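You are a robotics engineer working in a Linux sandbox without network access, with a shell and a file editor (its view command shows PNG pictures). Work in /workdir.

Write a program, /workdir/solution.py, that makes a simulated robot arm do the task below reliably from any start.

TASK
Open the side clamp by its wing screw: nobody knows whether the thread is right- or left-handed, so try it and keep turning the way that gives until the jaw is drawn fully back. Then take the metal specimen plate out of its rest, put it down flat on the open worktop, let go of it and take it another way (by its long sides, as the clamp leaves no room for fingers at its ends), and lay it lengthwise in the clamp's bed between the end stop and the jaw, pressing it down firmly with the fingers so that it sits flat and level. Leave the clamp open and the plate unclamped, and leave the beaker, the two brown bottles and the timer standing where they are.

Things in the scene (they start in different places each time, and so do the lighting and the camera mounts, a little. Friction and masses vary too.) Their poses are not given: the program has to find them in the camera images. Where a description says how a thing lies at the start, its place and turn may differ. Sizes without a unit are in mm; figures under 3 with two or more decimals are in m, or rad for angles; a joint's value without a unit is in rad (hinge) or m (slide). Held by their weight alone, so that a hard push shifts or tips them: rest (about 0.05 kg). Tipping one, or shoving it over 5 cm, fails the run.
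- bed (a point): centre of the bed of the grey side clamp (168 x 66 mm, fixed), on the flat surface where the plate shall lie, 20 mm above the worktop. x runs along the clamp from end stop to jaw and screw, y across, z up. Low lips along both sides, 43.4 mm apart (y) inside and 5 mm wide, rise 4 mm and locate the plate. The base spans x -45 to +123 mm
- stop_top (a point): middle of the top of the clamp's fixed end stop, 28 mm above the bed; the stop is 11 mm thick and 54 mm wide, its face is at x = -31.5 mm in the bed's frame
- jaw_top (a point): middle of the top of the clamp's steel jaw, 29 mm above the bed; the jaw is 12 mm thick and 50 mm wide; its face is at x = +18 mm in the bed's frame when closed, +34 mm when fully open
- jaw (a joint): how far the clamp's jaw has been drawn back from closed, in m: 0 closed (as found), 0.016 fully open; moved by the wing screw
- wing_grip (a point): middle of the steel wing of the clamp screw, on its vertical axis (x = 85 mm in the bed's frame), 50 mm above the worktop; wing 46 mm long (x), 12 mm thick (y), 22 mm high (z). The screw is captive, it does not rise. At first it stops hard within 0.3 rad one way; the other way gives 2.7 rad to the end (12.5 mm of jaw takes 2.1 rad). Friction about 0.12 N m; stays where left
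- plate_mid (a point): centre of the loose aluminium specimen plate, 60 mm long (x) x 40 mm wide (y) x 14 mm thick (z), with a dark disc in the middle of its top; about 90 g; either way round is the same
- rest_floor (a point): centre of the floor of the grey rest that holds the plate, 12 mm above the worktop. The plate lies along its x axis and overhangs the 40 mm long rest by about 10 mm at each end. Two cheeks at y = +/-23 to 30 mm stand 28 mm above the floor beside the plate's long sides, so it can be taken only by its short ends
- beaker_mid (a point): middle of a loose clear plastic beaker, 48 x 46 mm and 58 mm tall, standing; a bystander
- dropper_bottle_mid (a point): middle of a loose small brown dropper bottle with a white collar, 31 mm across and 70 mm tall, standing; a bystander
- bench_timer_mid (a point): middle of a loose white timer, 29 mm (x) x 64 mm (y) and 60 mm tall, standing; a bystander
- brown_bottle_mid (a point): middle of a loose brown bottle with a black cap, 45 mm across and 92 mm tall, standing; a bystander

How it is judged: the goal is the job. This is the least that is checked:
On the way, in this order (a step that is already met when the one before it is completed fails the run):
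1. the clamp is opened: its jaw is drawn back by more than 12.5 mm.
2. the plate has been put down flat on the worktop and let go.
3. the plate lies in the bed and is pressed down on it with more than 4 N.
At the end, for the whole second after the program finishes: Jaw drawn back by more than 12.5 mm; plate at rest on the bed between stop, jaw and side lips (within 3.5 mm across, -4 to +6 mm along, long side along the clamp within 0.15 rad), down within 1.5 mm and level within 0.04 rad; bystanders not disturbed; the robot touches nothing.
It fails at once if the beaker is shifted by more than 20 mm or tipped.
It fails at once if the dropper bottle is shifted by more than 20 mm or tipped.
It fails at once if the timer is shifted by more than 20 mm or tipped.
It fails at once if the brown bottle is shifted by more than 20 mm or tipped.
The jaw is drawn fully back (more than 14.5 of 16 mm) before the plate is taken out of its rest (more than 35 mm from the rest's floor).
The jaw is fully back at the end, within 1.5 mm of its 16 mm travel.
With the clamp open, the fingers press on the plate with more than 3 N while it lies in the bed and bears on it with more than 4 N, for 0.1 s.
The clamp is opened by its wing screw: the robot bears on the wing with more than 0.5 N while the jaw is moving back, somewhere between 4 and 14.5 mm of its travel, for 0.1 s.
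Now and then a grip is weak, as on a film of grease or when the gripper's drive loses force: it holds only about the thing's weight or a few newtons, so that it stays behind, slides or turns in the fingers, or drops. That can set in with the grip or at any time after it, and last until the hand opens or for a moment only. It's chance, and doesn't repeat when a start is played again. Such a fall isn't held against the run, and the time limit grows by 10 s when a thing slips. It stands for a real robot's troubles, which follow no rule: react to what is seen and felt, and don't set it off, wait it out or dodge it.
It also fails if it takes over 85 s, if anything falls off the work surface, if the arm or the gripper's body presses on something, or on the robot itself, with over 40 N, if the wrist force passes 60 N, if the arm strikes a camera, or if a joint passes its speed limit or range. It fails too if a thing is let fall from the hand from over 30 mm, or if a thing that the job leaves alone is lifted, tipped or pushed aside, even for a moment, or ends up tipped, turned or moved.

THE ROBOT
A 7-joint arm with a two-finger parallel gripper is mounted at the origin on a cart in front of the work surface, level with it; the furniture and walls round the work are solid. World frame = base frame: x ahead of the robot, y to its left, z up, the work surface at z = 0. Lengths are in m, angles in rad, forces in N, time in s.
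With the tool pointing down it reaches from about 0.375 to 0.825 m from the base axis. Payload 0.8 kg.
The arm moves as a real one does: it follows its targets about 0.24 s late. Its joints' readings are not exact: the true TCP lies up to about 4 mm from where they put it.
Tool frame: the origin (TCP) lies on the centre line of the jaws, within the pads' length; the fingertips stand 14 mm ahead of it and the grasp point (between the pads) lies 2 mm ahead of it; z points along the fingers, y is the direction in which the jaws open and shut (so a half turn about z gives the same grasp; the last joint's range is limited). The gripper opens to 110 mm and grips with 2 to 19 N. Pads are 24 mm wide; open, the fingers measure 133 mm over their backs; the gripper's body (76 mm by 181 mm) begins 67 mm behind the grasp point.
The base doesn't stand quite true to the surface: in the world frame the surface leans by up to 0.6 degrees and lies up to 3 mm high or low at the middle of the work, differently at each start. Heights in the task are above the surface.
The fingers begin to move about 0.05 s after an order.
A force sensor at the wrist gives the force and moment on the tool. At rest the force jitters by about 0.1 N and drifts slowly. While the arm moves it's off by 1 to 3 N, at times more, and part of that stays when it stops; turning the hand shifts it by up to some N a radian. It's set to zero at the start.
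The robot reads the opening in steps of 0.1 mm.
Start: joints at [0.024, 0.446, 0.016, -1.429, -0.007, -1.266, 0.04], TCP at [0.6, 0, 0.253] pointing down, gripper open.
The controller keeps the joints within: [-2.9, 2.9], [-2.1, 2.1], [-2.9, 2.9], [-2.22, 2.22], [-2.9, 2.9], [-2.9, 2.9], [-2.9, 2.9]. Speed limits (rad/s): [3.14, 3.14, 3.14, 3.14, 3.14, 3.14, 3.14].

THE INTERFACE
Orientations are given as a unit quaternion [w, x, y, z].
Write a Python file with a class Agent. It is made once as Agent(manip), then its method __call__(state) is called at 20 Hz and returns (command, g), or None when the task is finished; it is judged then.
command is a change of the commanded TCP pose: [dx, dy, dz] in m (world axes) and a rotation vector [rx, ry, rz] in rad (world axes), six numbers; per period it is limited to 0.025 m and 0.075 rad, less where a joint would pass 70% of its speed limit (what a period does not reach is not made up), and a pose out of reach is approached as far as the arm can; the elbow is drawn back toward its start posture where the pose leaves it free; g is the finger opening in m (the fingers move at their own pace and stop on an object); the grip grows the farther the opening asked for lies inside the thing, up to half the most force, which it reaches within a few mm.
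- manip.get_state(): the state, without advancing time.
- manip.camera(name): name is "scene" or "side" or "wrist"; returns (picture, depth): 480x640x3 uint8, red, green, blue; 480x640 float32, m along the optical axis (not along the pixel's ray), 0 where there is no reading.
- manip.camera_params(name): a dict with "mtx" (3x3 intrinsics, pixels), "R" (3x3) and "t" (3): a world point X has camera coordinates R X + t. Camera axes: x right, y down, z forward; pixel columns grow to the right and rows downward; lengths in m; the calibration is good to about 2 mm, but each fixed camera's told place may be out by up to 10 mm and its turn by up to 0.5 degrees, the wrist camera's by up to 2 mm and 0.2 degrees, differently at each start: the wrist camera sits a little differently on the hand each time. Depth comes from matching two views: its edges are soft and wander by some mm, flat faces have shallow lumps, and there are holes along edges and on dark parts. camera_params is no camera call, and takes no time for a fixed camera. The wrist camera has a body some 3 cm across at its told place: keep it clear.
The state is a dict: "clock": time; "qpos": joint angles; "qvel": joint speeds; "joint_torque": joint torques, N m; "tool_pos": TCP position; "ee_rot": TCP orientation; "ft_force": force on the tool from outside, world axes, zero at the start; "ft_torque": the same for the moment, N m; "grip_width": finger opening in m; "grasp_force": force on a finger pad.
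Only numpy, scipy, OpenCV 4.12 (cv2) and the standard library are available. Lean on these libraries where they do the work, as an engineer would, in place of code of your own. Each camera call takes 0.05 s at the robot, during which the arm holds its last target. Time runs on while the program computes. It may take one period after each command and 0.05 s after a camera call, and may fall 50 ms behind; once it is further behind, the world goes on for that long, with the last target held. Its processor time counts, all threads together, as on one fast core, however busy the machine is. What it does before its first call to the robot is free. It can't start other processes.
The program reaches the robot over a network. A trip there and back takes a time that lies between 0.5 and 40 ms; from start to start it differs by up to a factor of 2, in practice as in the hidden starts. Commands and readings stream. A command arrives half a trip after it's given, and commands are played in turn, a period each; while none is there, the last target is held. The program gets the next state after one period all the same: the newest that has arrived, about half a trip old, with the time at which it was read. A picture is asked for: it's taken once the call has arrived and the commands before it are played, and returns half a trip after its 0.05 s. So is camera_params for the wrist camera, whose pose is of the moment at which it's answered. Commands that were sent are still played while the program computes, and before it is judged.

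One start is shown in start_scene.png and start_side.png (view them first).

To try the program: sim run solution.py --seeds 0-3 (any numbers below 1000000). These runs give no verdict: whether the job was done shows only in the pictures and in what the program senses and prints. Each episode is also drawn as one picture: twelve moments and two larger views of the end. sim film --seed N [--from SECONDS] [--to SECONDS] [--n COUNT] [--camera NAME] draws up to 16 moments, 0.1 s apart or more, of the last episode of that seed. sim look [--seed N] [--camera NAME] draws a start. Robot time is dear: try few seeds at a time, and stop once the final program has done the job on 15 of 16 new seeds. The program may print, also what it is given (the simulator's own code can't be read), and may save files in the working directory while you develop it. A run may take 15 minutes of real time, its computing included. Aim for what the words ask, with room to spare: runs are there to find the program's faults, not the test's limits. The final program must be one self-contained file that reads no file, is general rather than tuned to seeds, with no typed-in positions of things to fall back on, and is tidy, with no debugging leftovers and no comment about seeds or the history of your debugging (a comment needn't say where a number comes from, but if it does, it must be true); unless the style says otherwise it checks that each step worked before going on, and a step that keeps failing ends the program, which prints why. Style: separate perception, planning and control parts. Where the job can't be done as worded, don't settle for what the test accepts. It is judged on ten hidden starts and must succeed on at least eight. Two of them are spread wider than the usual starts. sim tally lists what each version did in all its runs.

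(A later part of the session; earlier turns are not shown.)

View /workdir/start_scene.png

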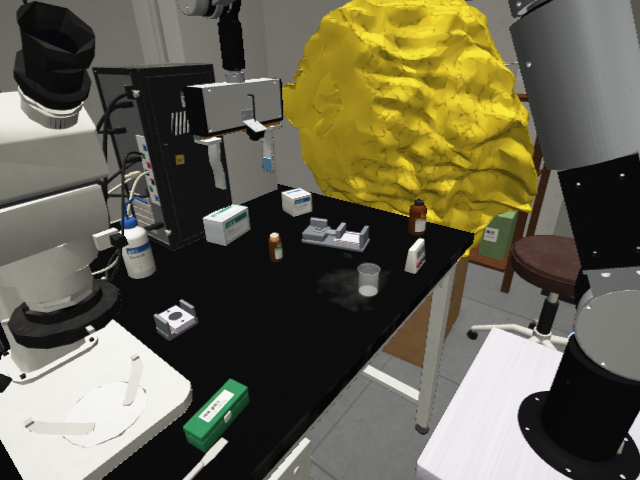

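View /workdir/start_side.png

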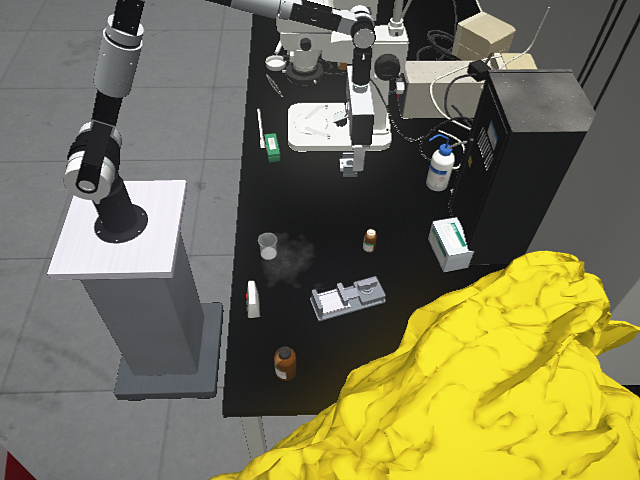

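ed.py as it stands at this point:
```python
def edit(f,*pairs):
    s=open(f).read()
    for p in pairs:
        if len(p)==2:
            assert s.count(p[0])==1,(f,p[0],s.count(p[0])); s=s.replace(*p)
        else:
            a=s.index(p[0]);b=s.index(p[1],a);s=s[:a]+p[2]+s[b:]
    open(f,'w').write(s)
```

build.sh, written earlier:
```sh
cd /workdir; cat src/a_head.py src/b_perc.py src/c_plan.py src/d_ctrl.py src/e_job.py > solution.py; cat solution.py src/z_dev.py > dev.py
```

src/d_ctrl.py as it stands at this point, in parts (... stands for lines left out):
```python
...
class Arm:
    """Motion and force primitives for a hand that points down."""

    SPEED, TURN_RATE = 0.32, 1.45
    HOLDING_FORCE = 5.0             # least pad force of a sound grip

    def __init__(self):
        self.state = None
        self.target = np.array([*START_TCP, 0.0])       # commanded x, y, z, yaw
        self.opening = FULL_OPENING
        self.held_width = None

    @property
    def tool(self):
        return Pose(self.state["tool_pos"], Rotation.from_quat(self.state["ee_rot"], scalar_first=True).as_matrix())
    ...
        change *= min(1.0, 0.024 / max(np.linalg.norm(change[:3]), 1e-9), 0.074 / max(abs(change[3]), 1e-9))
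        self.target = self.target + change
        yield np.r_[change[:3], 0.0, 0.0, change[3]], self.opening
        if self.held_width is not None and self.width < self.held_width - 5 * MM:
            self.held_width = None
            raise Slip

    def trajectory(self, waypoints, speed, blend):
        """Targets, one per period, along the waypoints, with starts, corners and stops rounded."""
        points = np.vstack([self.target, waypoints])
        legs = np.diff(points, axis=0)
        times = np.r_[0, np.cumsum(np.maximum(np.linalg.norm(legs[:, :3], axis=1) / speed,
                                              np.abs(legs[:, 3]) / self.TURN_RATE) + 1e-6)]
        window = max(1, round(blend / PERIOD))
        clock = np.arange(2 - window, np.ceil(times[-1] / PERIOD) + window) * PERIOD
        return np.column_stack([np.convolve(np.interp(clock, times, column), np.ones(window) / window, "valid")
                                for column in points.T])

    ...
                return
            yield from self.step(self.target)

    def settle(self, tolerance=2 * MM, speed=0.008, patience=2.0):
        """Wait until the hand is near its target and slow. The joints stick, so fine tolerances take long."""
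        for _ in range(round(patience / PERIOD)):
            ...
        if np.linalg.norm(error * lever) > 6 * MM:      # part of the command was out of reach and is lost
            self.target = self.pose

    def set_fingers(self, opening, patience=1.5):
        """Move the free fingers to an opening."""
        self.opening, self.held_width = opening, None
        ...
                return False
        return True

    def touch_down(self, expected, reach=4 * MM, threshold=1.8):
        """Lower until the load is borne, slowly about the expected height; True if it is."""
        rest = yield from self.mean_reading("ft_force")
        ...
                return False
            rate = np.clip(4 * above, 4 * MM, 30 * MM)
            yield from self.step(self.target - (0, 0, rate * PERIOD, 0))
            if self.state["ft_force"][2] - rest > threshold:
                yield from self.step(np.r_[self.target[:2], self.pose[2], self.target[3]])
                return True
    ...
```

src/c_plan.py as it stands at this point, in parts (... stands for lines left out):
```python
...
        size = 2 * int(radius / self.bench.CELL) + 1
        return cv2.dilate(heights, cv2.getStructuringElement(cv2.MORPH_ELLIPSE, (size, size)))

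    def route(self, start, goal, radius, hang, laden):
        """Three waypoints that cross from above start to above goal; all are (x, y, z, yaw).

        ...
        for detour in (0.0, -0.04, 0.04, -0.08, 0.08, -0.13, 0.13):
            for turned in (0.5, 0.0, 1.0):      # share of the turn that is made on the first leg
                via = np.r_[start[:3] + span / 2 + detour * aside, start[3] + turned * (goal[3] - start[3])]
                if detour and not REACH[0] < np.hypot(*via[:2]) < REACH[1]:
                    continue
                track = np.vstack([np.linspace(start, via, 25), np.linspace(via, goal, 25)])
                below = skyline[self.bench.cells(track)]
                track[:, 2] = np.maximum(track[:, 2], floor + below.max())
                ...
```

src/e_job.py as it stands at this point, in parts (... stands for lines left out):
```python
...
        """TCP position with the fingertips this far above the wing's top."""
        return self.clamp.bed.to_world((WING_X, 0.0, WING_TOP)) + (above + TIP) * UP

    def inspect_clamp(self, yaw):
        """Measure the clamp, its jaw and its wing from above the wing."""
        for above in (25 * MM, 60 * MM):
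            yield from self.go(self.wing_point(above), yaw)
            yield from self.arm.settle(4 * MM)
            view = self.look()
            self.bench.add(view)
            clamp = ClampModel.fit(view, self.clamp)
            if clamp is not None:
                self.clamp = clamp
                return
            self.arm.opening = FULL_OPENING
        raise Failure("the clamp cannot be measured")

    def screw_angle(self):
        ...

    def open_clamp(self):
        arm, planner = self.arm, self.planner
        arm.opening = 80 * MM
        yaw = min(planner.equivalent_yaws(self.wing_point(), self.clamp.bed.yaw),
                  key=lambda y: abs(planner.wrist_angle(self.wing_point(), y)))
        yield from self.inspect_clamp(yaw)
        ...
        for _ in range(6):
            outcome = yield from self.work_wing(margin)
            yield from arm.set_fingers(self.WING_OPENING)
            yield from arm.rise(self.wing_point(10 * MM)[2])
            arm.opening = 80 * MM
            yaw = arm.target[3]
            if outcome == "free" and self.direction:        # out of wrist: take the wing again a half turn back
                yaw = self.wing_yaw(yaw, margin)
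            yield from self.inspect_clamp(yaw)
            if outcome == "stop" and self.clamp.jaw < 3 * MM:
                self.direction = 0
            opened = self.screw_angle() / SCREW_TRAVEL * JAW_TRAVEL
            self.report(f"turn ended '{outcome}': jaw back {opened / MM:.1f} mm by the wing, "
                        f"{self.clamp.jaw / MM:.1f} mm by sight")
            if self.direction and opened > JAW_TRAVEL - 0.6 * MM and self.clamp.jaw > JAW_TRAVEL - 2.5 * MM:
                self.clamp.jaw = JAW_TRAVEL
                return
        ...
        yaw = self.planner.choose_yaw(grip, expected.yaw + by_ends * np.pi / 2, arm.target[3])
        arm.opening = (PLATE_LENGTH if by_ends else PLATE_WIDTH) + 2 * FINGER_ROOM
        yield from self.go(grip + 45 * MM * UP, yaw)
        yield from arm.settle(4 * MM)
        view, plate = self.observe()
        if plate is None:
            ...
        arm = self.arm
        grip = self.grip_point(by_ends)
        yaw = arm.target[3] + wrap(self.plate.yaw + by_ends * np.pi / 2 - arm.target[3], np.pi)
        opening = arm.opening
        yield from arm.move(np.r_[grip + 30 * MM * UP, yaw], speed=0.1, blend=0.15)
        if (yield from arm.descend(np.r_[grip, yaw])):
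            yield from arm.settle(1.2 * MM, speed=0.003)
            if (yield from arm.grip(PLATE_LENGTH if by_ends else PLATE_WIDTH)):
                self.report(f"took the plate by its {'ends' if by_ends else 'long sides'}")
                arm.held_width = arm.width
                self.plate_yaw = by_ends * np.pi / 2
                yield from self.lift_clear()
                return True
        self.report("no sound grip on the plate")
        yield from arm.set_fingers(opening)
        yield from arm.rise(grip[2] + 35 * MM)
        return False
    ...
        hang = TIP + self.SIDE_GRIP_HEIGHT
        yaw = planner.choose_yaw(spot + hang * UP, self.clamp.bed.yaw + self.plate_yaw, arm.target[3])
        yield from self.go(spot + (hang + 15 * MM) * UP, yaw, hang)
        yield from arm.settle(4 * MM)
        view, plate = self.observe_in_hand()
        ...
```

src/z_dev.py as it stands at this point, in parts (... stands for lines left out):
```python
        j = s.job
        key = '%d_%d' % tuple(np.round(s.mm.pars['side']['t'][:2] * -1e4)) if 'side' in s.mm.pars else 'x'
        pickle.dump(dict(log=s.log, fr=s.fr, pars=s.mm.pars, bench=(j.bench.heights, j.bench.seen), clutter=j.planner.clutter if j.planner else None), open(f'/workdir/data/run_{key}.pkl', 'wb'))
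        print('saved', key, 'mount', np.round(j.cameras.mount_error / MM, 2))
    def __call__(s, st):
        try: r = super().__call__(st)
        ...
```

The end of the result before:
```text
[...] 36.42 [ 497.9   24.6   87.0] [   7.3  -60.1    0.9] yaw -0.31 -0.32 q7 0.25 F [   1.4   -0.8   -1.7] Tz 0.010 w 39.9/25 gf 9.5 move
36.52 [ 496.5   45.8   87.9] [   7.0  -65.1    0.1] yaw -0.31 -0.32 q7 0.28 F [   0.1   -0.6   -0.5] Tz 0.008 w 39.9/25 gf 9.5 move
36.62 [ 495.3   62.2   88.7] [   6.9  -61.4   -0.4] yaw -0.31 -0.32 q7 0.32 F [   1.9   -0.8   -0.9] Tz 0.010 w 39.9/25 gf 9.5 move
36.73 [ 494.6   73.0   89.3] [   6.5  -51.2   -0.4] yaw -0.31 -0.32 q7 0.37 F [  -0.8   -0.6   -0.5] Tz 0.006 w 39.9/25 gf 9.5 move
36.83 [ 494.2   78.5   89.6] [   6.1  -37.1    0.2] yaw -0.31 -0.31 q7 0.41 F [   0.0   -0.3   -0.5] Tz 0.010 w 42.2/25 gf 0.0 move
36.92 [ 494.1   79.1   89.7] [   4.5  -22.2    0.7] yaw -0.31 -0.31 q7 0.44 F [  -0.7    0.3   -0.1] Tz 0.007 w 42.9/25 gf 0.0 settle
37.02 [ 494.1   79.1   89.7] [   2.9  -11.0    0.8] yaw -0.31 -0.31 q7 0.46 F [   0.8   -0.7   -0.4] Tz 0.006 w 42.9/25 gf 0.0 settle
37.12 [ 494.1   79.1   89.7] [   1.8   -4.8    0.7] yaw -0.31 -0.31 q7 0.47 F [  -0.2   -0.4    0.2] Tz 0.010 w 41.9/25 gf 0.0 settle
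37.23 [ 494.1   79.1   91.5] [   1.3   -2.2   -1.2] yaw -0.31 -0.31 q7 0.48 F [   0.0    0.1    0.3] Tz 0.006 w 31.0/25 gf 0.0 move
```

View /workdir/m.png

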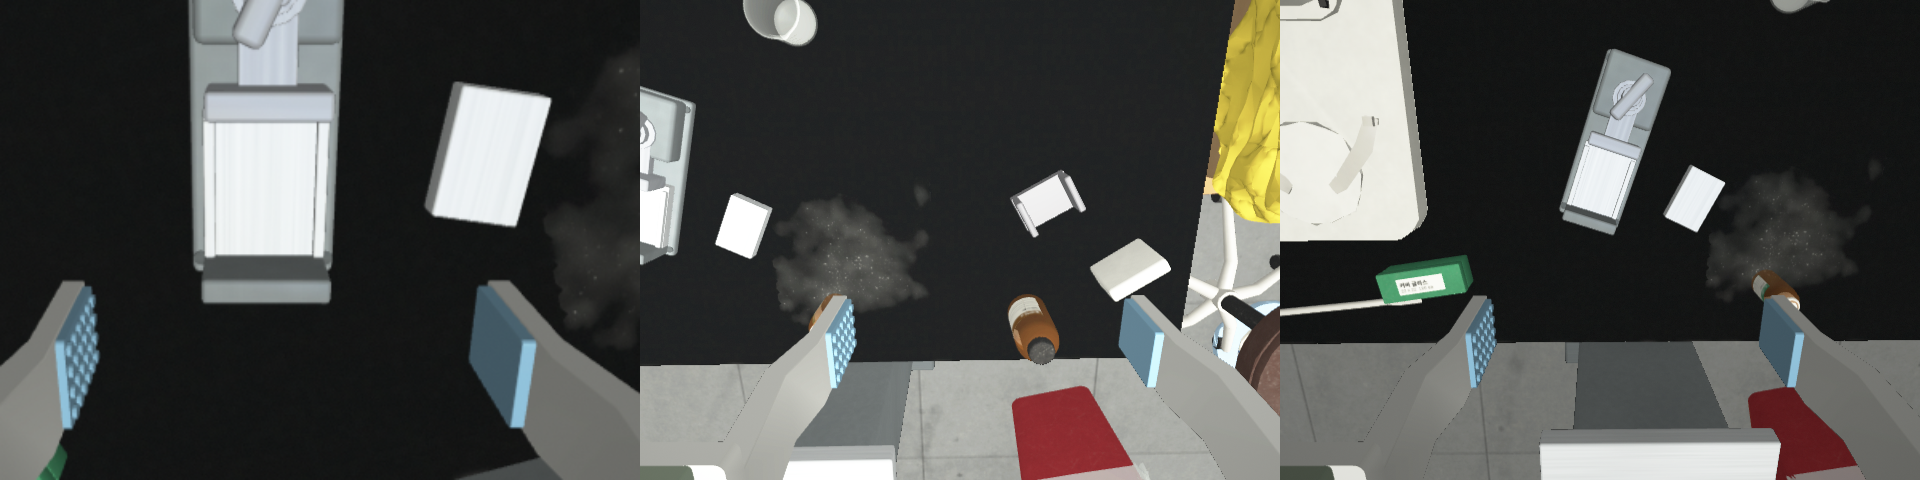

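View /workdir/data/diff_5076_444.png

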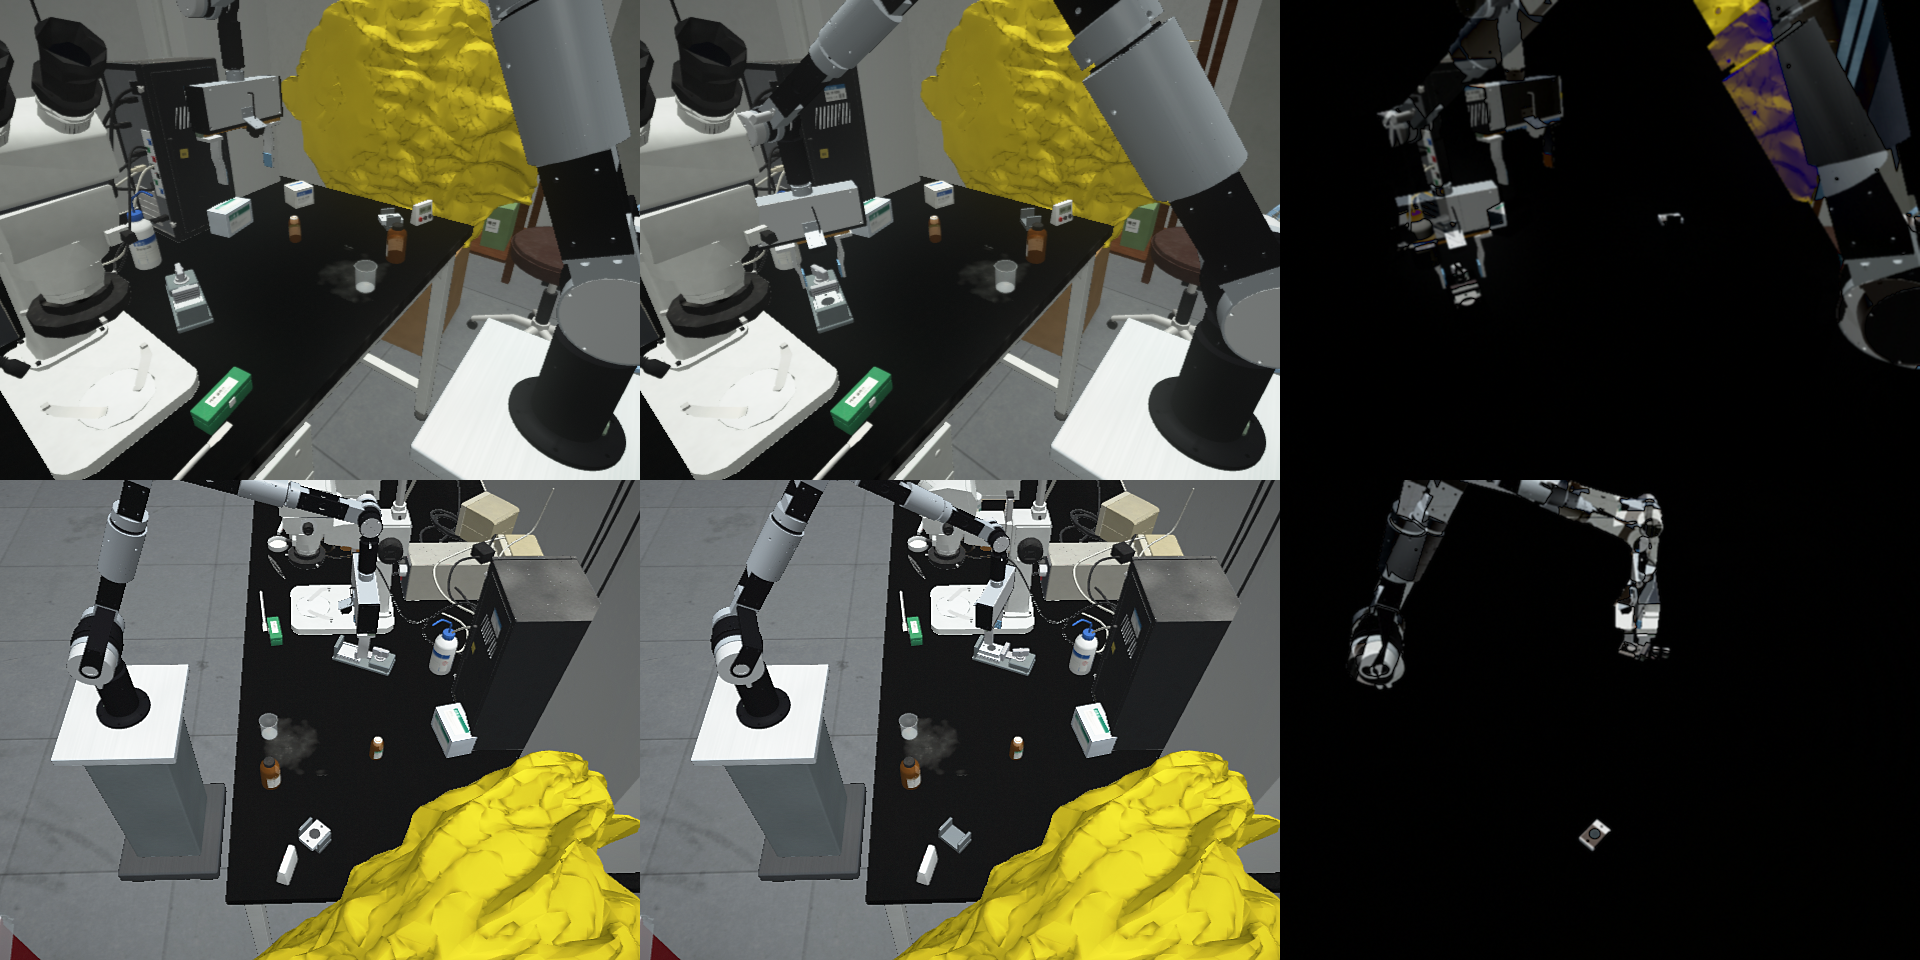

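```bash
cd /workdir; python3 - <<'E'
from ed import edit
edit('src/d_ctrl.py',
("self.width < self.held_width - 5 * MM","self.width < self.held_width - 6 * MM"),
("        legs = np.diff(","        window =",'''        legs = np.diff(points, axis=0)
        wrist_turns = np.diff(azimuth(points.T)) - legs[:, 3]
        durations = np.max([np.linalg.norm(legs[:, :3], axis=1) / speed, np.abs(legs[:, 3]) / self.TURN_RATE,
                            np.abs(wrist_turns) / self.WRIST_RATE], axis=0)
        times = np.r_[0, np.cumsum(durations + 1e-6)]
'''),
("    SPEED, TURN_RATE = 0.32, 1.45\n","    SPEED, TURN_RATE, WRIST_RATE = 0.32, 1.45, 1.7\n"),
("    def settle(","    def set_fingers(",'''    def settle(self, tolerance=2 * MM, speed=0.008):
        """Wait until the hand is near its target and slow. The joints stick, so fine tolerances take long."""
        lever = np.array([1, 1, 0.6, 0.1])
        for _ in range(2):
            for _ in range(round(2.0 / PERIOD)):
                before, clock = self.pose, self.state["clock"]
                yield from self.step(self.target)
                error = np.linalg.norm((self.target - self.pose) * lever)
                rate = np.linalg.norm((self.pose - before) * lever) / max(self.state["clock"] - clock, PERIOD)
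                if error < tolerance and rate < speed:
                    return
            if error < 2 * MM or np.linalg.norm(self.state["ft_force"]) > 4.0:
                return
            goal, self.target = self.target, self.pose      # part of a command was not followed: give it again
            yield from self.move(goal, speed=0.05)

'''),
("def touch_down(self, expected, reach=4 * MM, threshold=1.8):","def touch_down(self, expected, reach=4 * MM):"),
('''            if self.state["ft_force"][2] - rest > threshold:''','''            threshold = 1.8 if self.pose[2] < expected + 3 * MM else 4.5        # motion makes the sensor noisy
            if self.state["ft_force"][2] - rest > threshold:'''),
("        self.held_width = None\n\n","        self.held_width = None                          # set while the plate is carried\n\n"))
edit('src/c_plan.py',
('''                if detour and not REACH[0] < np.hypot(*via[:2]) < REACH[1]:
                    continue
''',''),
('''                if laden:
''','''                reach = np.linalg.norm(track[:, :2], axis=1)
                cost += 50 * np.abs(reach - np.clip(reach, *REACH)).max()
                if laden:
'''))
edit('src/e_job.py',
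("    def inspect_clamp(","            yield from self.arm.settle(4 * MM)",'''    def inspect_clamp(self, yaw):
        """Measure the clamp, its jaw and its wing from above the wing."""
        arm = self.arm
        for above, opening in ((25 * MM, 80 * MM), (60 * MM, FULL_OPENING)):
            position = self.wing_point(above)
            position[2] = max(position[2], self.planner.safe_height(position, opening / 2 + FINGER_THICKNESS) + TIP)
            yield from arm.rise(position[2])
            arm.opening = opening
            yield from self.go(position, yaw)
'''),
("            yield from self.arm.settle(4 * MM)","            yield from arm.settle(4 * MM)"),
("            self.arm.opening = FULL_OPENING\n",""),
("        arm.opening = 80 * MM\n        yaw = min(","        yaw = min("),
("            yield from arm.rise(self.wing_point(10 * MM)[2])\n            arm.opening = 80 * MM\n",""),
("            if self.direction and opened > JAW_TRAVEL - 0.6 * MM and self.clamp.jaw > JAW_TRAVEL - 2.5 * MM:",
 "            slack = 0.6 * MM if outcome == \"stop\" else 0.2 * MM\n            if opened > JAW_TRAVEL - slack and self.clamp.jaw > JAW_TRAVEL - 2.5 * MM:"),
("opened = self.screw_angle() / SCREW_TRAVEL * JAW_TRAVEL","opened = self.screw_angle() / SCREW_TRAVEL * JAW_TRAVEL if self.direction else 0.0"),
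("            if (yield from arm.grip(PLATE_LENGTH if by_ends else PLATE_WIDTH)):","            if (yield from arm.grip(width)):"),
("arm.held_width = arm.width","arm.held_width = width"),
("        opening = arm.opening\n","        width = PLATE_LENGTH if by_ends else PLATE_WIDTH\n"),
("yield from arm.set_fingers(opening)","yield from arm.set_fingers(width + 2 * FINGER_ROOM)"),
("limit=3.0","limit=3.5"))
edit('src/c_plan.py',("    def route(",'''    def safe_height(self, position, radius):
        """World z that clears everything within radius of a position."""
        return height_of(self.worktop, position) + self.skyline(radius + 14 * MM)[self.bench.cells(position)] + 12 * MM

    def route('''))
edit('src/z_dev.py',("        print('saved'","""        L = s.log; carry = [l[0]['tool_pos'][2] for l in L if 'put_on_worktop/go' in l[3]] or [0]
        print('max q7 %.2f' % max(abs(l[0]['qpos'][6]) for l in L), 'carry z %.0f' % (max(carry) * 1e3), 'slid', any('lift_clear/move' in l[3] for l in L))
        print('saved'"""))
E
sh build.sh; rm -f data/run_* data/diff_*; sim run dev.py --seeds 17,18,29,37 | grep -v " obs [0-9]"
```

```bash
cd /workdir; cat src/c_plan.py src/d_ctrl.py src/e_job.py
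```

```text
seed 17: ran (52.34 s, 1.59 s of it while the program computed)
  peaks (forces smoothed over 0.04 s; joint_speed as a share of its limit): {'wrist_N': 13.58, 'joint_speed': 0.43}
  printed:
      2.0 s  found the clamp and the plate
     14.6 s  turn ended 'free': jaw back 14.5 mm by the wing, 15.2 mm by sight
     19.3 s  turn ended 'stop': jaw back 16.0 mm by the wing, 16.4 mm by sight
     24.2 s  took the plate by its ends
     32.0 s  put the plate on the worktop
     37.1 s  took the plate by its long sides
     45.3 s  laid the plate in the bed
     50.5 s  pressed the plate: +0.5 mm along, -0.0 mm across, top 14.1 mm above the bed
     50.5 s  done
    max q7 2.56 carry z 130 slid True
    saved 4928_573 mount [ 0.64 -0.09  0.  ]
seed 18: ran (54.08 s, 1.6 s of it while the program computed)
  peaks (forces smoothed over 0.04 s; joint_speed as a share of its limit): {'wrist_N': 11.98, 'joint_speed': 0.43}
  printed:
      3.9 s  found the clamp and the plate
     16.6 s  turn ended 'free': jaw back 14.5 mm by the wing, 15.5 mm by sight
     21.4 s  turn ended 'stop': jaw back 16.0 mm by the wing, 16.8 mm by sight
     26.5 s  took the plate by its ends
     33.7 s  put the plate on the worktop
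     39.0 s  took the plate by its long sides
     46.7 s  laid the plate in the bed
     52.3 s  pressed the plate: +0.0 mm along, +0.2 mm across, top 14.0 mm above the bed
     52.3 s  done
    max q7 2.51 carry z 63 slid True
    saved 5149_258 mount [-1.42  0.35  0.  ]
seed 29: ran (44.11 s, 1.5 s of it while the program computed)
  peaks (forces smoothed over 0.04 s; joint_speed as a share of its limit): {'wrist_N': 14.9, 'joint_speed': 0.42}
  printed:
      2.1 s  found the clamp and the plate
     12.0 s  turn ended 'stop': jaw back 16.1 mm by the wing, 16.6 mm by sight
     16.5 s  took the plate by its ends
     22.7 s  put the plate on the worktop
     27.9 s  took the plate by its long sides
     36.9 s  laid the plate in the bed
     42.3 s  pressed the plate: -0.1 mm along, -0.2 mm across, top 14.1 mm above the bed
     42.3 s  done
    max q7 2.45 carry z 63 slid True
    saved 5261_554 mount [-1.41  0.39  0.  ]
seed 37: ran (47.73 s, 1.49 s of it while the program computed)
  peaks (forces smoothed over 0.04 s; joint_speed as a share of its limit): {'wrist_N': 11.08, 'joint_speed': 0.41}
  printed:
      2.0 s  found the clamp and the plate
     11.7 s  turn ended 'stop': jaw back 16.1 mm by the wing, 16.4 mm by sight
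     15.8 s  took the plate by its ends
     22.2 s  put the plate on the worktop
     27.5 s  took the plate by its long sides
     28.0 s  the plate slipped out of the fingers
     32.8 s  took the plate by its long sides
     40.7 s  laid the plate in the bed
     45.9 s  pressed the plate: -1.2 mm along, -1.5 mm across, top 14.1 mm above the bed
     45.9 s  done
    max q7 2.41 carry z 58 slid True
    saved 5385_491 mount [-1.19 -0.21  0.  ]
seed 17 drawn, picture: /workdir/pics/film_30_17.png
seed 18 drawn, picture: /workdir/pics/film_30_18.png
seed 29 drawn, picture: /workdir/pics/film_30_29.png
seed 37 drawn, picture: /workdir/pics/film_30_37.png
4 run
```

```text
# -------------------------------------------------------------------- planning

class Planner:
    """Chooses hand turns, paths and a place on the worktop that keep clear of things."""

    # The hand above the fingers, in tool axes: body, wrist, camera.
    HAND = [Box.between(MM * np.array(low), MM * np.array(high)) for low, high in (
        ((-38, -91, -150), (38, 91, -65)),
        ((-45, -45, -330), (45, 45, -150)),
        ((30, -32, -157), (102, 6, -117)))]
    ROOM = 30 * MM                  # clearance beyond which more is worth nothing
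    UNSEEN_HEIGHT = 92 * MM         # the tallest bystander may stand where no view reached

    def __init__(self, bench, clutter, worktop):
        self.bench, self.clutter, self.worktop = bench, clutter, worktop

    def obstacles_near(self, position):
        raised = self.bench.heights > 6 * MM
        places = self.bench.places[raised]
        tops = np.column_stack([places, self.bench.heights[raised] + height_of(self.worktop, position)])
        points = np.vstack([tops, self.clutter])
        return points[np.linalg.norm(points[:, :2] - position[:2], axis=1) < 0.11 + 2 * self.ROOM]

    def clearance(self, position, yaw, points):
        """Distance of the hand's body and camera from the points, up to ROOM."""
        local = Pose(position, hand_axes(yaw)).to_local(points)
        return min(box.distance(local).min(initial=self.ROOM) for box in self.HAND)

    def crowding(self, positions, yaw):
        """0 if the hand has ample room at all the positions, 1 if it would just touch something."""
        room = min(self.clearance(p, yaw, self.obstacles_near(p)) for p in positions)
        return (1 - room / self.ROOM) ** 2

    @staticmethod
    def wrist_angle(position, yaw):
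        return azimuth(position) - yaw

    def equivalent_yaws(self, position, yaw):
        """The hand yaws a whole number of half turns from yaw that the wrist can take."""
        yaws = wrap(yaw, np.pi) + np.pi * np.arange(-2, 3)
        return [y for y in yaws if abs(self.wrist_angle(position, y)) < WRIST_LIMIT]

    def choose_yaw(self, position, yaw, present, rise=60 * MM):
        """Of the equivalent yaws for working at position, the roomiest and nearest to the present one."""
        def cost(y):
            return (10 * self.crowding([position, position + rise * UP], y) + abs(y - present)
                    + 0.5 * abs(self.wrist_angle(position, y)))
        return min(self.equivalent_yaws(position, yaw), key=cost)

    def turning_room(self, position, yaws, rise=45 * MM):
        """Clearance at each yaw of a hand that works at position and is raised above it."""
        points = self.obstacles_near(position)
        points = np.vstack([points, points - rise * UP])
        return np.array([self.clearance(position, yaw, points) for yaw in yaws])

    def turning_margin(self, position):
        """The largest clearance, up to 15 mm, that leaves the hand more than a half turn at position."""
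        room = self.turning_room(position, azimuth(position) + np.arange(-WRIST_LIMIT, WRIST_LIMIT, 0.1))
        return min(15 * MM, np.lib.stride_tricks.sliding_window_view(room, 37).min(1).max() - MM)

    def stroke(self, position, yaw, direction, margin):
        """How far the hand can turn from yaw within the wrist's range, keeping a margin from things."""
        limit = WRIST_LIMIT + direction * self.wrist_angle(position, yaw)
        angles = np.arange(0.0, limit, 0.1)
        tight = self.turning_room(position, yaw + direction * angles) < margin
        return max(0.0, angles[tight.argmax()] - 0.1 if tight.any() else limit)

    def skyline(self, radius):
        """Height of the tallest thing within radius of each cell of the map."""
        heights = np.where(self.bench.known(), self.bench.heights, np.float32(self.UNSEEN_HEIGHT))
        size = 2 * int(radius / self.bench.CELL) + 1
        return cv2.dilate(heights, cv2.getStructuringElement(cv2.MORPH_ELLIPSE, (size, size)))

    def safe_height(self, position, radius):
        """World z that clears everything within radius of a position."""
        return height_of(self.worktop, position) + self.skyline(radius + 14 * MM)[self.bench.cells(position)] + 12 * MM

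    def route(self, start, goal, radius, hang, laden):
        """Three waypoints that cross from above start to above goal; all are (x, y, z, yaw).

        The hand reaches hang below and radius around the TCP. A laden hand keeps low and off
        other things, so that a slip ends on bare worktop.
        """
        skyline = self.skyline(radius + 14 * MM)
        span = (goal - start)[:3]
        aside = np.cross(UP, span) / max(np.hypot(*span[:2]), MM)
        floor = max(height_of(self.worktop, start), height_of(self.worktop, goal)) + hang + 12 * MM
        options = []
        for detour in (0.0, -0.04, 0.04, -0.08, 0.08, -0.13, 0.13):
            for turned in (0.5, 0.0, 1.0):      # share of the turn that is made on the first leg
                via = np.r_[start[:3] + span / 2 + detour * aside, start[3] + turned * (goal[3] - start[3])]
                track = np.vstack([np.linspace(start, via, 25), np.linspace(via, goal, 25)])
                below = skyline[self.bench.cells(track)]
                track[:, 2] = np.maximum(track[:, 2], floor + below.max())
                length = 2 * np.linalg.norm((via - start)[:2])
                cost = length + track[0, 2] + track[-1, 2] + 0.05 * (turned != 0.5)
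                reach = np.linalg.norm(track[:, :2], axis=1)
                cost += 50 * np.abs(reach - np.clip(reach, *REACH)).max()
                if laden:
                    cost += 3 * below.max() + 2 * length * np.mean(below > 6 * MM)
                options.append((cost, track))
        best = (np.inf, None)
        for cost, track in sorted(options, key=lambda option: option[0]):
            if cost < best[0]:
                cost += max(self.crowding([pose[:3]], pose[3]) for pose in track[3::6])
                best = min(best, (cost, track), key=lambda option: option[0])
        return best[1][[0, 24, -1]]

    def way_out(self, position, yaw, destination):
        """Where a hand at yaw can slide the plate lengthwise out of its rest; None if both ways are barred."""
        bare = self.bench.bare()
        for distance in (85 * MM, 68 * MM):
            ends = []
            for direction in (yaw + np.pi / 2, yaw - np.pi / 2):
                frame = Pose(position, axes_from(UP, direction))
                swept = np.mgrid[40 * MM:distance + 54 * MM:3 * MM, -30 * MM:31 * MM:3 * MM, 0:1].reshape(3, -1).T
                end = frame.to_world((distance, 0, 0))
                if (bare[self.bench.cells(frame.to_world(swept))].all() and REACH[0] < np.hypot(*end[:2]) < REACH[1]
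                        and self.crowding([(position + end) / 2, end], yaw) < 0.4):
                    ends.append(end)
            if ends:
                return min(ends, key=lambda end: np.linalg.norm(end - destination))
        return None

    def finger_room(self, plate, by_ends):
        """Distance from other things of the open fingers, lowered beside the plate's ends or sides."""
        frame = Pose(plate.origin, axes_from(UP, plate.yaw + by_ends * np.pi / 2))
        points = self.obstacles_near(plate.origin)
        points = points[points[:, 2] > plate.origin[2] - PLATE_THICKNESS + 5 * MM] * (1, 1, 0) + plate.origin[2] * UP
        points = points[plate_box(plate).distance(points) > 5 * MM]
        half = np.array([FINGER_WIDTH, FINGER_THICKNESS + FINGER_ROOM, 1.0]) / 2
        offset = (PLATE_LENGTH if by_ends else PLATE_WIDTH) / 2 + half[1]
        return min(Box(frame.moved((0, side * offset, 0)), half).distance(points).min(initial=self.ROOM)
                   for side in (-1, 1))

    def free_spot(self, source, destination, yaw):
        """A point of open worktop, on the way, where the plate can be let go and taken across."""
        room = ndimage.distance_transform_edt(self.bench.bare())[::3, ::3] * self.bench.CELL
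        places = self.bench.places[::3, ::3]
        reach = np.linalg.norm(places, axis=-1)
        cost = (np.linalg.norm(places - source[:2], axis=-1) + 1.2 * np.linalg.norm(places - destination[:2], axis=-1)
                + 8 * np.maximum(0, 0.095 - room))
        usable = (room > 62 * MM) & (reach > REACH[0] + 0.03) & (reach < REACH[1] - 0.05)
        if not usable.any():
            raise Failure("there is no open worktop to put the plate on")
        options = []
        for index in np.argsort(cost[usable])[:60:3]:
            place = places[usable][index]
            spot = np.r_[place, height_of(self.worktop, place)]
            hand = [spot + 20 * MM * UP, spot + 70 * MM * UP]
            crowding = self.crowding(hand, yaw) + min(self.crowding(hand, yaw + a) for a in (-np.pi / 2, np.pi / 2))
            options.append((cost[usable][index] + crowding, spot))
            if crowding == 0:
                break
        return min(options, key=lambda option: option[0])[1]


# --------------------------------------------------------------------- control

class Slip(Exception):
    """The plate is no longer in the fingers."""


class Arm:
    """Motion and force primitives for a hand that points down."""

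    SPEED, TURN_RATE, WRIST_RATE = 0.32, 1.45, 1.7
    HOLDING_FORCE = 5.0             # least pad force of a sound grip

    def __init__(self):
        self.state = None
        self.target = np.array([*START_TCP, 0.0])       # commanded x, y, z, yaw
        self.opening = FULL_OPENING
        self.held_width = None                          # set while the plate is carried

    @property
    def tool(self):
        return Pose(self.state["tool_pos"], Rotation.from_quat(self.state["ee_rot"], scalar_first=True).as_matrix())

    @property
    def pose(self):
        """Measured x, y, z and yaw; the yaw is unwrapped like the target's."""
        return np.r_[self.state["tool_pos"], self.target[3] + wrap(self.tool.yaw - self.target[3])]

    @property
    def width(self):
        return self.state["grip_width"]

    def step(self, target):
        """One period toward a target."""
        change = target - self.target
        change *= min(1.0, 0.024 / max(np.linalg.norm(change[:3]), 1e-9), 0.074 / max(abs(change[3]), 1e-9))
        self.target = self.target + change
        yield np.r_[change[:3], 0.0, 0.0, change[3]], self.opening
        if self.held_width is not None and self.width < self.held_width - 6 * MM:
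            self.held_width = None
            raise Slip

    def trajectory(self, waypoints, speed, blend):
        """Targets, one per period, along the waypoints, with starts, corners and stops rounded."""
        points = np.vstack([self.target, waypoints])
        legs = np.diff(points, axis=0)
        wrist_turns = np.diff(azimuth(points.T)) - legs[:, 3]
        durations = np.max([np.linalg.norm(legs[:, :3], axis=1) / speed, np.abs(legs[:, 3]) / self.TURN_RATE,
                            np.abs(wrist_turns) / self.WRIST_RATE], axis=0)
        times = np.r_[0, np.cumsum(durations + 1e-6)]
        window = max(1, round(blend / PERIOD))
        clock = np.arange(2 - window, np.ceil(times[-1] / PERIOD) + window) * PERIOD
        return np.column_stack([np.convolve(np.interp(clock, times, column), np.ones(window) / window, "valid")
                                for column in points.T])

    def move(self, *waypoints, speed=SPEED, blend=0.3):
        for target in self.trajectory(waypoints, speed, blend):
            yield from self.step(target)

    def rise(self, height, speed=0.15):
        """Straight up to a height, unless it is there already, and wait until it is nearly reached."""
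        if height > self.target[2]:
            yield from self.move(np.r_[self.target[:2], height, self.target[3]], speed=speed, blend=0.2)
        for _ in range(20):
            if self.pose[2] > height - 8 * MM:
                return
            yield from self.step(self.target)

    def settle(self, tolerance=2 * MM, speed=0.008):
        """Wait until the hand is near its target and slow. The joints stick, so fine tolerances take long."""
        lever = np.array([1, 1, 0.6, 0.1])
        for _ in range(2):
            for _ in range(round(2.0 / PERIOD)):
                before, clock = self.pose, self.state["clock"]
                yield from self.step(self.target)
                error = np.linalg.norm((self.target - self.pose) * lever)
                rate = np.linalg.norm((self.pose - before) * lever) / max(self.state["clock"] - clock, PERIOD)
                if error < tolerance and rate < speed:
                    return
            if error < 2 * MM or np.linalg.norm(self.state["ft_force"]) > 4.0:
                return
            goal, self.target = self.target, self.pose      # part of a command was not followed: give it again
            yield from self.move(goal, speed=0.05)

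    def set_fingers(self, opening, patience=1.5):
        """Move the free fingers to an opening."""
        self.opening, self.held_width = opening, None
        for _ in range(round(patience / PERIOD)):
            yield from self.step(self.target)
            if abs(self.width - opening) < 3 * MM:
                return

    def grip(self, width):
        """Close on a thing of about this width; True if it is held soundly."""
        self.opening = max(0.0, width - 15 * MM)
        widths = []
        for count in range(30):
            yield from self.step(self.target)
            widths.append(self.width)
            if count >= 6 and np.ptp(widths[-3:]) < 0.3 * MM:
                break
        return abs(self.width - width) < 6 * MM and self.state["grasp_force"] > self.HOLDING_FORCE

    def mean_reading(self, key, duration=0.15):
        readings = []
        for _ in range(round(duration / PERIOD)):
            yield from self.step(self.target)
            readings.append(self.state[key][2])
        return np.mean(readings)

    def descend(self, *waypoints, speed=0.06, limit=5.0):
        """Move down along waypoints; False, with the load taken off, if something is met on the way."""
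        rest = self.state["ft_force"][2]
        for target in [*self.trajectory(waypoints, speed, 0.25), *[waypoints[-1]] * 6]:
            yield from self.step(target)
            if self.state["ft_force"][2] - rest > limit:
                yield from self.move(np.r_[self.target[:2], self.pose[2] + 3 * MM, self.target[3]], blend=0)
                return False
        return True

    def touch_down(self, expected, reach=4 * MM):
        """Lower until the load is borne, slowly about the expected height; True if it is."""
        rest = yield from self.mean_reading("ft_force")
        while True:
            above = self.target[2] - expected
            if above < -reach:
                return False
            rate = np.clip(4 * above, 4 * MM, 30 * MM)
            yield from self.step(self.target - (0, 0, rate * PERIOD, 0))
            threshold = 1.8 if self.pose[2] < expected + 3 * MM else 4.5        # motion makes the sensor noisy
< truncated lines 287-463 >
...        key=lambda y: self.planner.stroke(grip, y, self.direction, margin))

    def work_wing(self, margin):
        """Take the wing and turn it as far as one grip allows; returns how the turn ended."""
        arm, planner = self.arm, self.planner
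        grip = self.wing_point(-self.WING_GRIP_DEPTH)
        yaw = arm.target[3] + wrap(self.clamp.bed.yaw + self.clamp.wing - arm.target[3], np.pi)
        if self.direction and planner.stroke(grip, yaw, self.direction, margin) < 0.5:
            yaw = self.wing_yaw(yaw, margin)
        closed_yaw = yaw - (self.direction * self.screw_angle() if self.direction else self.clamp.wing)
        roomier = max((1, -1), key=lambda d: planner.stroke(grip, yaw, d, margin))
        arm.opening = self.WING_OPENING
        yield from arm.move(np.r_[self.wing_point(12 * MM), yaw])
        yield from arm.settle(5 * MM, speed=0.04)
        if not (yield from arm.descend(np.r_[grip, yaw])):
            return "bumped"
        yield from arm.settle(2 * MM)
        free_torque = yield from arm.mean_reading("ft_torque")
        if not (yield from arm.grip(WING_THICKNESS)):
            return "weak"
        for direction in (self.direction or roomier, -roomier):
            known = self.direction != 0
            opened = direction * (arm.target[3] - closed_yaw)
            angle = min(SCREW_TRAVEL + 0.3 - opened, planner.stroke(grip, arm.target[3], direction, margin))

            def rate_at(turned):
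                near_stop = opened + turned > SCREW_TRAVEL - 0.3 or (not known and opened + turned < 0.6)
                return 0.5 if near_stop else 1.2

            outcome = yield from arm.twist(direction, angle, rate_at, free_torque)
            if not known and direction * (arm.pose[3] - closed_yaw) > 0.6:
                self.direction = direction
            elif not known and outcome == "stop":
                self.direction = -direction
            if self.direction == direction or outcome == "weak":
                break
        return outcome

    # The plate

    def seat_plate(self):
        """Act on where the plate is seen to lie, until it is pressed home in the bed."""
        for _ in range(10):
            try:
                if self.was_put_down and self.is_seated(self.plate):
                    if (yield from self.press_plate()):
                        return
                    continue
                by_ends = yield from self.approach_plate()
                if by_ends is None:
                    continue
                ready = self.was_put_down and self.is_on_worktop(self.plate) and not by_ends
                if not (yield from self.pick(by_ends)):
                    continue
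                if not ready or not (yield from self.lay_in_bed()):
                    yield from self.put_on_worktop()
            except Slip:
                self.report("the plate slipped out of the fingers")
                yield from self.search_plate()
        raise Failure("the plate could not be seated in the bed")

    def is_over_rest(self, point):
        return np.linalg.norm((point - self.rest.origin)[:2]) < 12 * MM

    def is_on_worktop(self, plate):
        height = plate.origin[2] - height_of(self.planner.worktop, plate.origin)
        return abs(height - PLATE_THICKNESS) < 5 * MM and plate.tilt < 0.06

    def is_seated(self, plate):
        x, y, z = self.clamp.bed.to_local(plate.origin)
        lean = np.linalg.norm(np.cross(plate.axes[:, 2], self.clamp.bed.axes[:, 2]))
        return (abs(x - SEAT_X) < 4 * MM and abs(y) < 2.7 * MM and abs(z - PLATE_THICKNESS) < 1.3 * MM
                and lean < 0.035 and abs(wrap(plate.yaw - self.clamp.bed.yaw, np.pi)) < 0.1)

    def observe(self):
        """Look for the plate and, when it is at the clamp, measure the clamp in the same view."""
        view = self.look()
        self.planner.worktop = fit_worktop(view)
        plate = PlateFinder.find(view)
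        if plate is not None:
            self.plate = plate
            if np.linalg.norm((plate.origin - self.clamp.seat)[:2]) < 30 * MM:
                self.clamp = ClampModel.fit(view, self.clamp, plate) or self.clamp
        return view, plate

    def search_plate(self):
        """Look for a lost plate, first below the hand, then over the whole bench."""
        arm = self.arm
        here = arm.pose
        yield from arm.rise(0.15)
        arm.opening = FULL_OPENING
        for pose in (np.r_[here[:2], 0.16, here[3]], *self.SURVEY_POSES):
            yield from self.go(np.array(pose[:3]), pose[3])
            yield from arm.settle(5 * MM, speed=0.015)
            if self.observe()[1] is not None:
                return
        raise Failure("the plate is not to be seen face up")

    def takes_by_ends(self, plate):
        """Whether the plate has to be taken by its ends rather than by its long sides."""
        at_ends, at_sides = (self.planner.finger_room(plate, by_ends) for by_ends in (True, False))
        pitch, roll = np.abs(plate.axes[2, :2])
        if self.is_over_rest(plate.origin):
            return True
        if min(at_ends, at_sides) > 4 * MM:
            return roll > pitch if plate.tilt > 0.15 else not self.was_put_down
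        return at_ends > at_sides

    def grip_point(self, by_ends):
        """TCP position for taking the plate; lower if one of the gripped faces hangs low."""
        half, axis = (PLATE_LENGTH / 2, 0) if by_ends else (PLATE_WIDTH / 2, 1)
        height = self.END_GRIP_HEIGHT if by_ends else self.SIDE_GRIP_HEIGHT
        tips = plate_box(self.plate).pose.origin + (height - PLATE_THICKNESS / 2) * UP
        tips[2] = min(tips[2], self.plate.origin[2] - half * abs(self.plate.axes[2, axis]) - 5 * MM)
        tips[2] = max(tips[2], height_of(self.planner.worktop, tips) + 3 * MM)
        grip = tips + TIP * UP
        room = self.planner.clearance(grip, self.plate.yaw + by_ends * np.pi / 2, self.planner.obstacles_near(grip))
        return grip + np.clip(6 * MM - room, 0, 9 * MM - height) * UP

    def approach_plate(self):
        """Hover over the plate and measure it. Returns whether to take it by its ends; None if it moved."""
        arm = self.arm
        expected = self.plate
        by_ends = self.takes_by_ends(expected)
        grip = self.grip_point(by_ends)
        yaw = self.planner.choose_yaw(grip, expected.yaw + by_ends * np.pi / 2, arm.target[3])
        arm.opening = (PLATE_LENGTH if by_ends else PLATE_WIDTH) + 2 * FINGER_ROOM
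        yield from self.go(grip + 45 * MM * UP, yaw)
        yield from arm.settle(4 * MM)
        view, plate = self.observe()
        if plate is None:
            yield from self.search_plate()
            return None
        self.bench.add(view, plate)
        moved = np.linalg.norm(self.plate.origin - expected.origin) > 15 * MM
        turned = abs(wrap(self.plate.yaw - expected.yaw, np.pi)) > 0.3
        return None if moved or turned else by_ends

    def pick(self, by_ends):
        """Take the measured plate and lift it clear; False if the grip is not sound."""
        arm = self.arm
        grip = self.grip_point(by_ends)
        yaw = arm.target[3] + wrap(self.plate.yaw + by_ends * np.pi / 2 - arm.target[3], np.pi)
        width = PLATE_LENGTH if by_ends else PLATE_WIDTH
        yield from arm.move(np.r_[grip + 30 * MM * UP, yaw], speed=0.1, blend=0.15)
        if (yield from arm.descend(np.r_[grip, yaw])):
            yield from arm.settle(1.2 * MM, speed=0.003)
            if (yield from arm.grip(width)):
                self.report(f"took the plate by its {'ends' if by_ends else 'long sides'}")
                arm.held_width = width
                self.plate_yaw = by_ends * np.pi / 2
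                yield from self.lift_clear()
                return True
        self.report("no sound grip on the plate")
        yield from arm.set_fingers(width + 2 * FINGER_ROOM)
        yield from arm.rise(grip[2] + 35 * MM)
        return False

    def lift_clear(self):
        """Free the gripped plate. It leaves the rest low and lengthwise, as a fall onto the rest would tumble it."""
        arm = self.arm
        grip, yaw = arm.target[:3], arm.target[3]
        if not self.is_over_rest(grip):
            yield from arm.rise(grip[2] + 16 * MM, speed=0.07)
            return
        lies_in_rest = self.plate.tilt < 0.06 and abs(wrap(self.plate.yaw - self.rest.yaw, np.pi)) < 0.1
        way_out = self.planner.way_out(grip + 9 * MM * UP, yaw, self.clamp.seat) if lies_in_rest else None
        if way_out is None:
            yield from arm.rise(grip[2] + CHEEK_HEIGHT + 14 * MM, speed=0.07)
            return
        yield from arm.rise(way_out[2], speed=0.04)
        yield from arm.settle(1.8 * MM, speed=0.02)
        yield from arm.move(np.r_[way_out, yaw], speed=0.09)
        yield from arm.settle(6 * MM, speed=0.06)

    def observe_in_hand(self):
        """The view and the held plate's pose; None for the pose if it is not seen in the fingers."""
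        view, plate = self.observe()
        held = plate is not None and np.linalg.norm(plate.origin - view.tool.origin) < 30 * MM
        return view, plate if held else None

    def let_go(self):
        arm = self.arm
        yield from arm.set_fingers(arm.width + 2 * FINGER_ROOM - 4 * MM)

    def put_on_worktop(self):
        """Put the held plate down on open worktop, lying along the clamp, and let go."""
        arm, planner = self.arm, self.planner
        spot = planner.free_spot(arm.target[:3], self.clamp.seat, self.clamp.bed.yaw)
        hang = TIP + self.SIDE_GRIP_HEIGHT
        yaw = planner.choose_yaw(spot + hang * UP, self.clamp.bed.yaw + self.plate_yaw, arm.target[3])
        yield from self.go(spot + (hang + 15 * MM) * UP, yaw, hang)
        yield from arm.settle(4 * MM)
        view, plate = self.observe_in_hand()
        if plate is None:
            plate = Pose(view.tool.origin - (hang - PLATE_THICKNESS) * UP, axes_from(UP, yaw - self.plate_yaw))
        gap = planner.worktop.to_local(plate_box(plate).corners())[:, 2].min()
        if not (yield from arm.touch_down(view.tool.origin[2] - gap, reach=12 * MM)):
            raise Failure("the worktop was not felt under the plate")
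        self.plate = Pose(np.r_[plate.origin[:2], height_of(planner.worktop, plate.origin) + PLATE_THICKNESS],
                          axes_from(UP, plate.yaw))
        yield from self.let_go()
        self.was_put_down = True
        self.report("put the plate on the worktop")
        yield from arm.rise(self.plate.origin[2] + TIP + 10 * MM)

    def aim_at_seat(self):
        """Hand pose (x, y, z, yaw) that would seat the held plate; None if it has shifted in the fingers."""
        view, plate = self.observe_in_hand()
        if plate is None:
            return None
        pad_overlap = plate.origin[2] - (view.tool.origin[2] - TIP)
        if plate.tilt > 0.07 or pad_overlap < 2 * MM:
            return None
        yaw = view.tool.yaw + wrap(self.clamp.bed.yaw - plate.yaw, np.pi)
        return np.r_[view.tool.origin + self.clamp.seat - plate.origin,
                     self.arm.target[3] + wrap(yaw - self.arm.target[3])]

    def lower_into_bed(self):
        """Lower the plate in stages, aiming anew before each narrowing.

        Corrections are made on the way down: a joint that reverses sticks and throws the hand aside.
        Returns "seated", "caught" on the clamp, or "shifted" in the fingers.
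        """
        arm = self.arm
        for height, speed in ((JAW_TOP + 4 * MM, 0.03), (LIP_TOP + 4 * MM, 0.025), (None, None)):
            yield from arm.settle(1.0 * MM, speed=0.003)
            seat = self.aim_at_seat()
            if seat is None:
                return "shifted"
            lead_in = np.r_[seat[:2], arm.target[2] - 2 * MM, seat[3]]
            if height is None:
                yield from arm.move(lead_in, speed=0.01, blend=0.1)
                yield from arm.settle(0.9 * MM)
                touched = yield from arm.touch_down(seat[2], reach=8 * MM)
                return "seated" if touched and arm.pose[2] < seat[2] + 2 * MM else "caught"
            if not (yield from arm.descend(lead_in, seat + (0, 0, height, 0), speed=speed, limit=3.5)):
                return "caught"

    def lay_in_bed(self):
        """Lay the held plate between the lips and let go; False if it is still in the hand."""
        arm = self.arm
        hang = TIP + self.SIDE_GRIP_HEIGHT
        seated = self.clamp.seat + (hang - PLATE_THICKNESS) * UP
        hover = seated + (JAW_TOP + 18 * MM) * UP
        yaw = self.planner.choose_yaw(seated, self.clamp.bed.yaw, arm.target[3])
        yield from self.go(hover, yaw, hang)
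        for _ in range(2):
            outcome = yield from self.lower_into_bed()
            if outcome == "seated":
                yield from self.let_go()
                self.report("laid the plate in the bed")
                yield from arm.rise(self.clamp.seat[2] + TIP + 14 * MM)
                yield from arm.settle(4 * MM)
                if self.observe()[1] is None:
                    yield from self.search_plate()
                return True
            self.report(f"the plate {outcome} on the way into the bed")
            yield from arm.rise(hover[2], speed=0.05)
            if outcome == "shifted":
                break
        return False

    def press_plate(self):
        """Press the plate home with the fingertips and draw back; True if it is then seen to sit flat."""
        arm = self.arm
        top = self.plate.origin + TIP * UP
        yaw = arm.target[3] + wrap(self.clamp.bed.yaw - arm.target[3], np.pi)
        if np.linalg.norm(arm.target[:2] - top[:2]) > 8 * MM or abs(yaw - arm.target[3]) > 0.2:
            yield from self.go(top + 30 * MM * UP, yaw)
        arm.opening = 10 * MM
        yield from arm.move(np.r_[top + 6 * MM * UP, yaw], speed=0.08, blend=0.15)
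        yield from arm.set_fingers(arm.opening)
        pressed = yield from arm.press(top[2], self.PRESS_FORCE, 0.5)
        yield from arm.rise(top[2] + 8 * MM)
        arm.opening = 60 * MM
        yield from arm.rise(top[2] + 50 * MM)
        yield from arm.settle(4 * MM)
        if self.observe()[1] is None:
            yield from self.search_plate()
        x, y, z = self.clamp.bed.to_local(self.plate.origin) / MM
        self.report(f"{'pressed' if pressed else 'could not press'} the plate: {x:+.1f} mm along, {y:+.1f} mm across, "
                    f"top {z:.1f} mm above the bed")
        return pressed and self.is_seated(self.plate)


class Agent:
    def __init__(self, manip):
        self.arm = Arm()
        self.job = Job(manip, self.arm)
        self.steps = self.job.run()

    def __call__(self, state):
        self.arm.state = state
        try:
            return next(self.steps)
        except StopIteration:
            self.job.report("done")
        except Failure as failure:
            self.job.report(f"stopped: {failure}")
        return None
```

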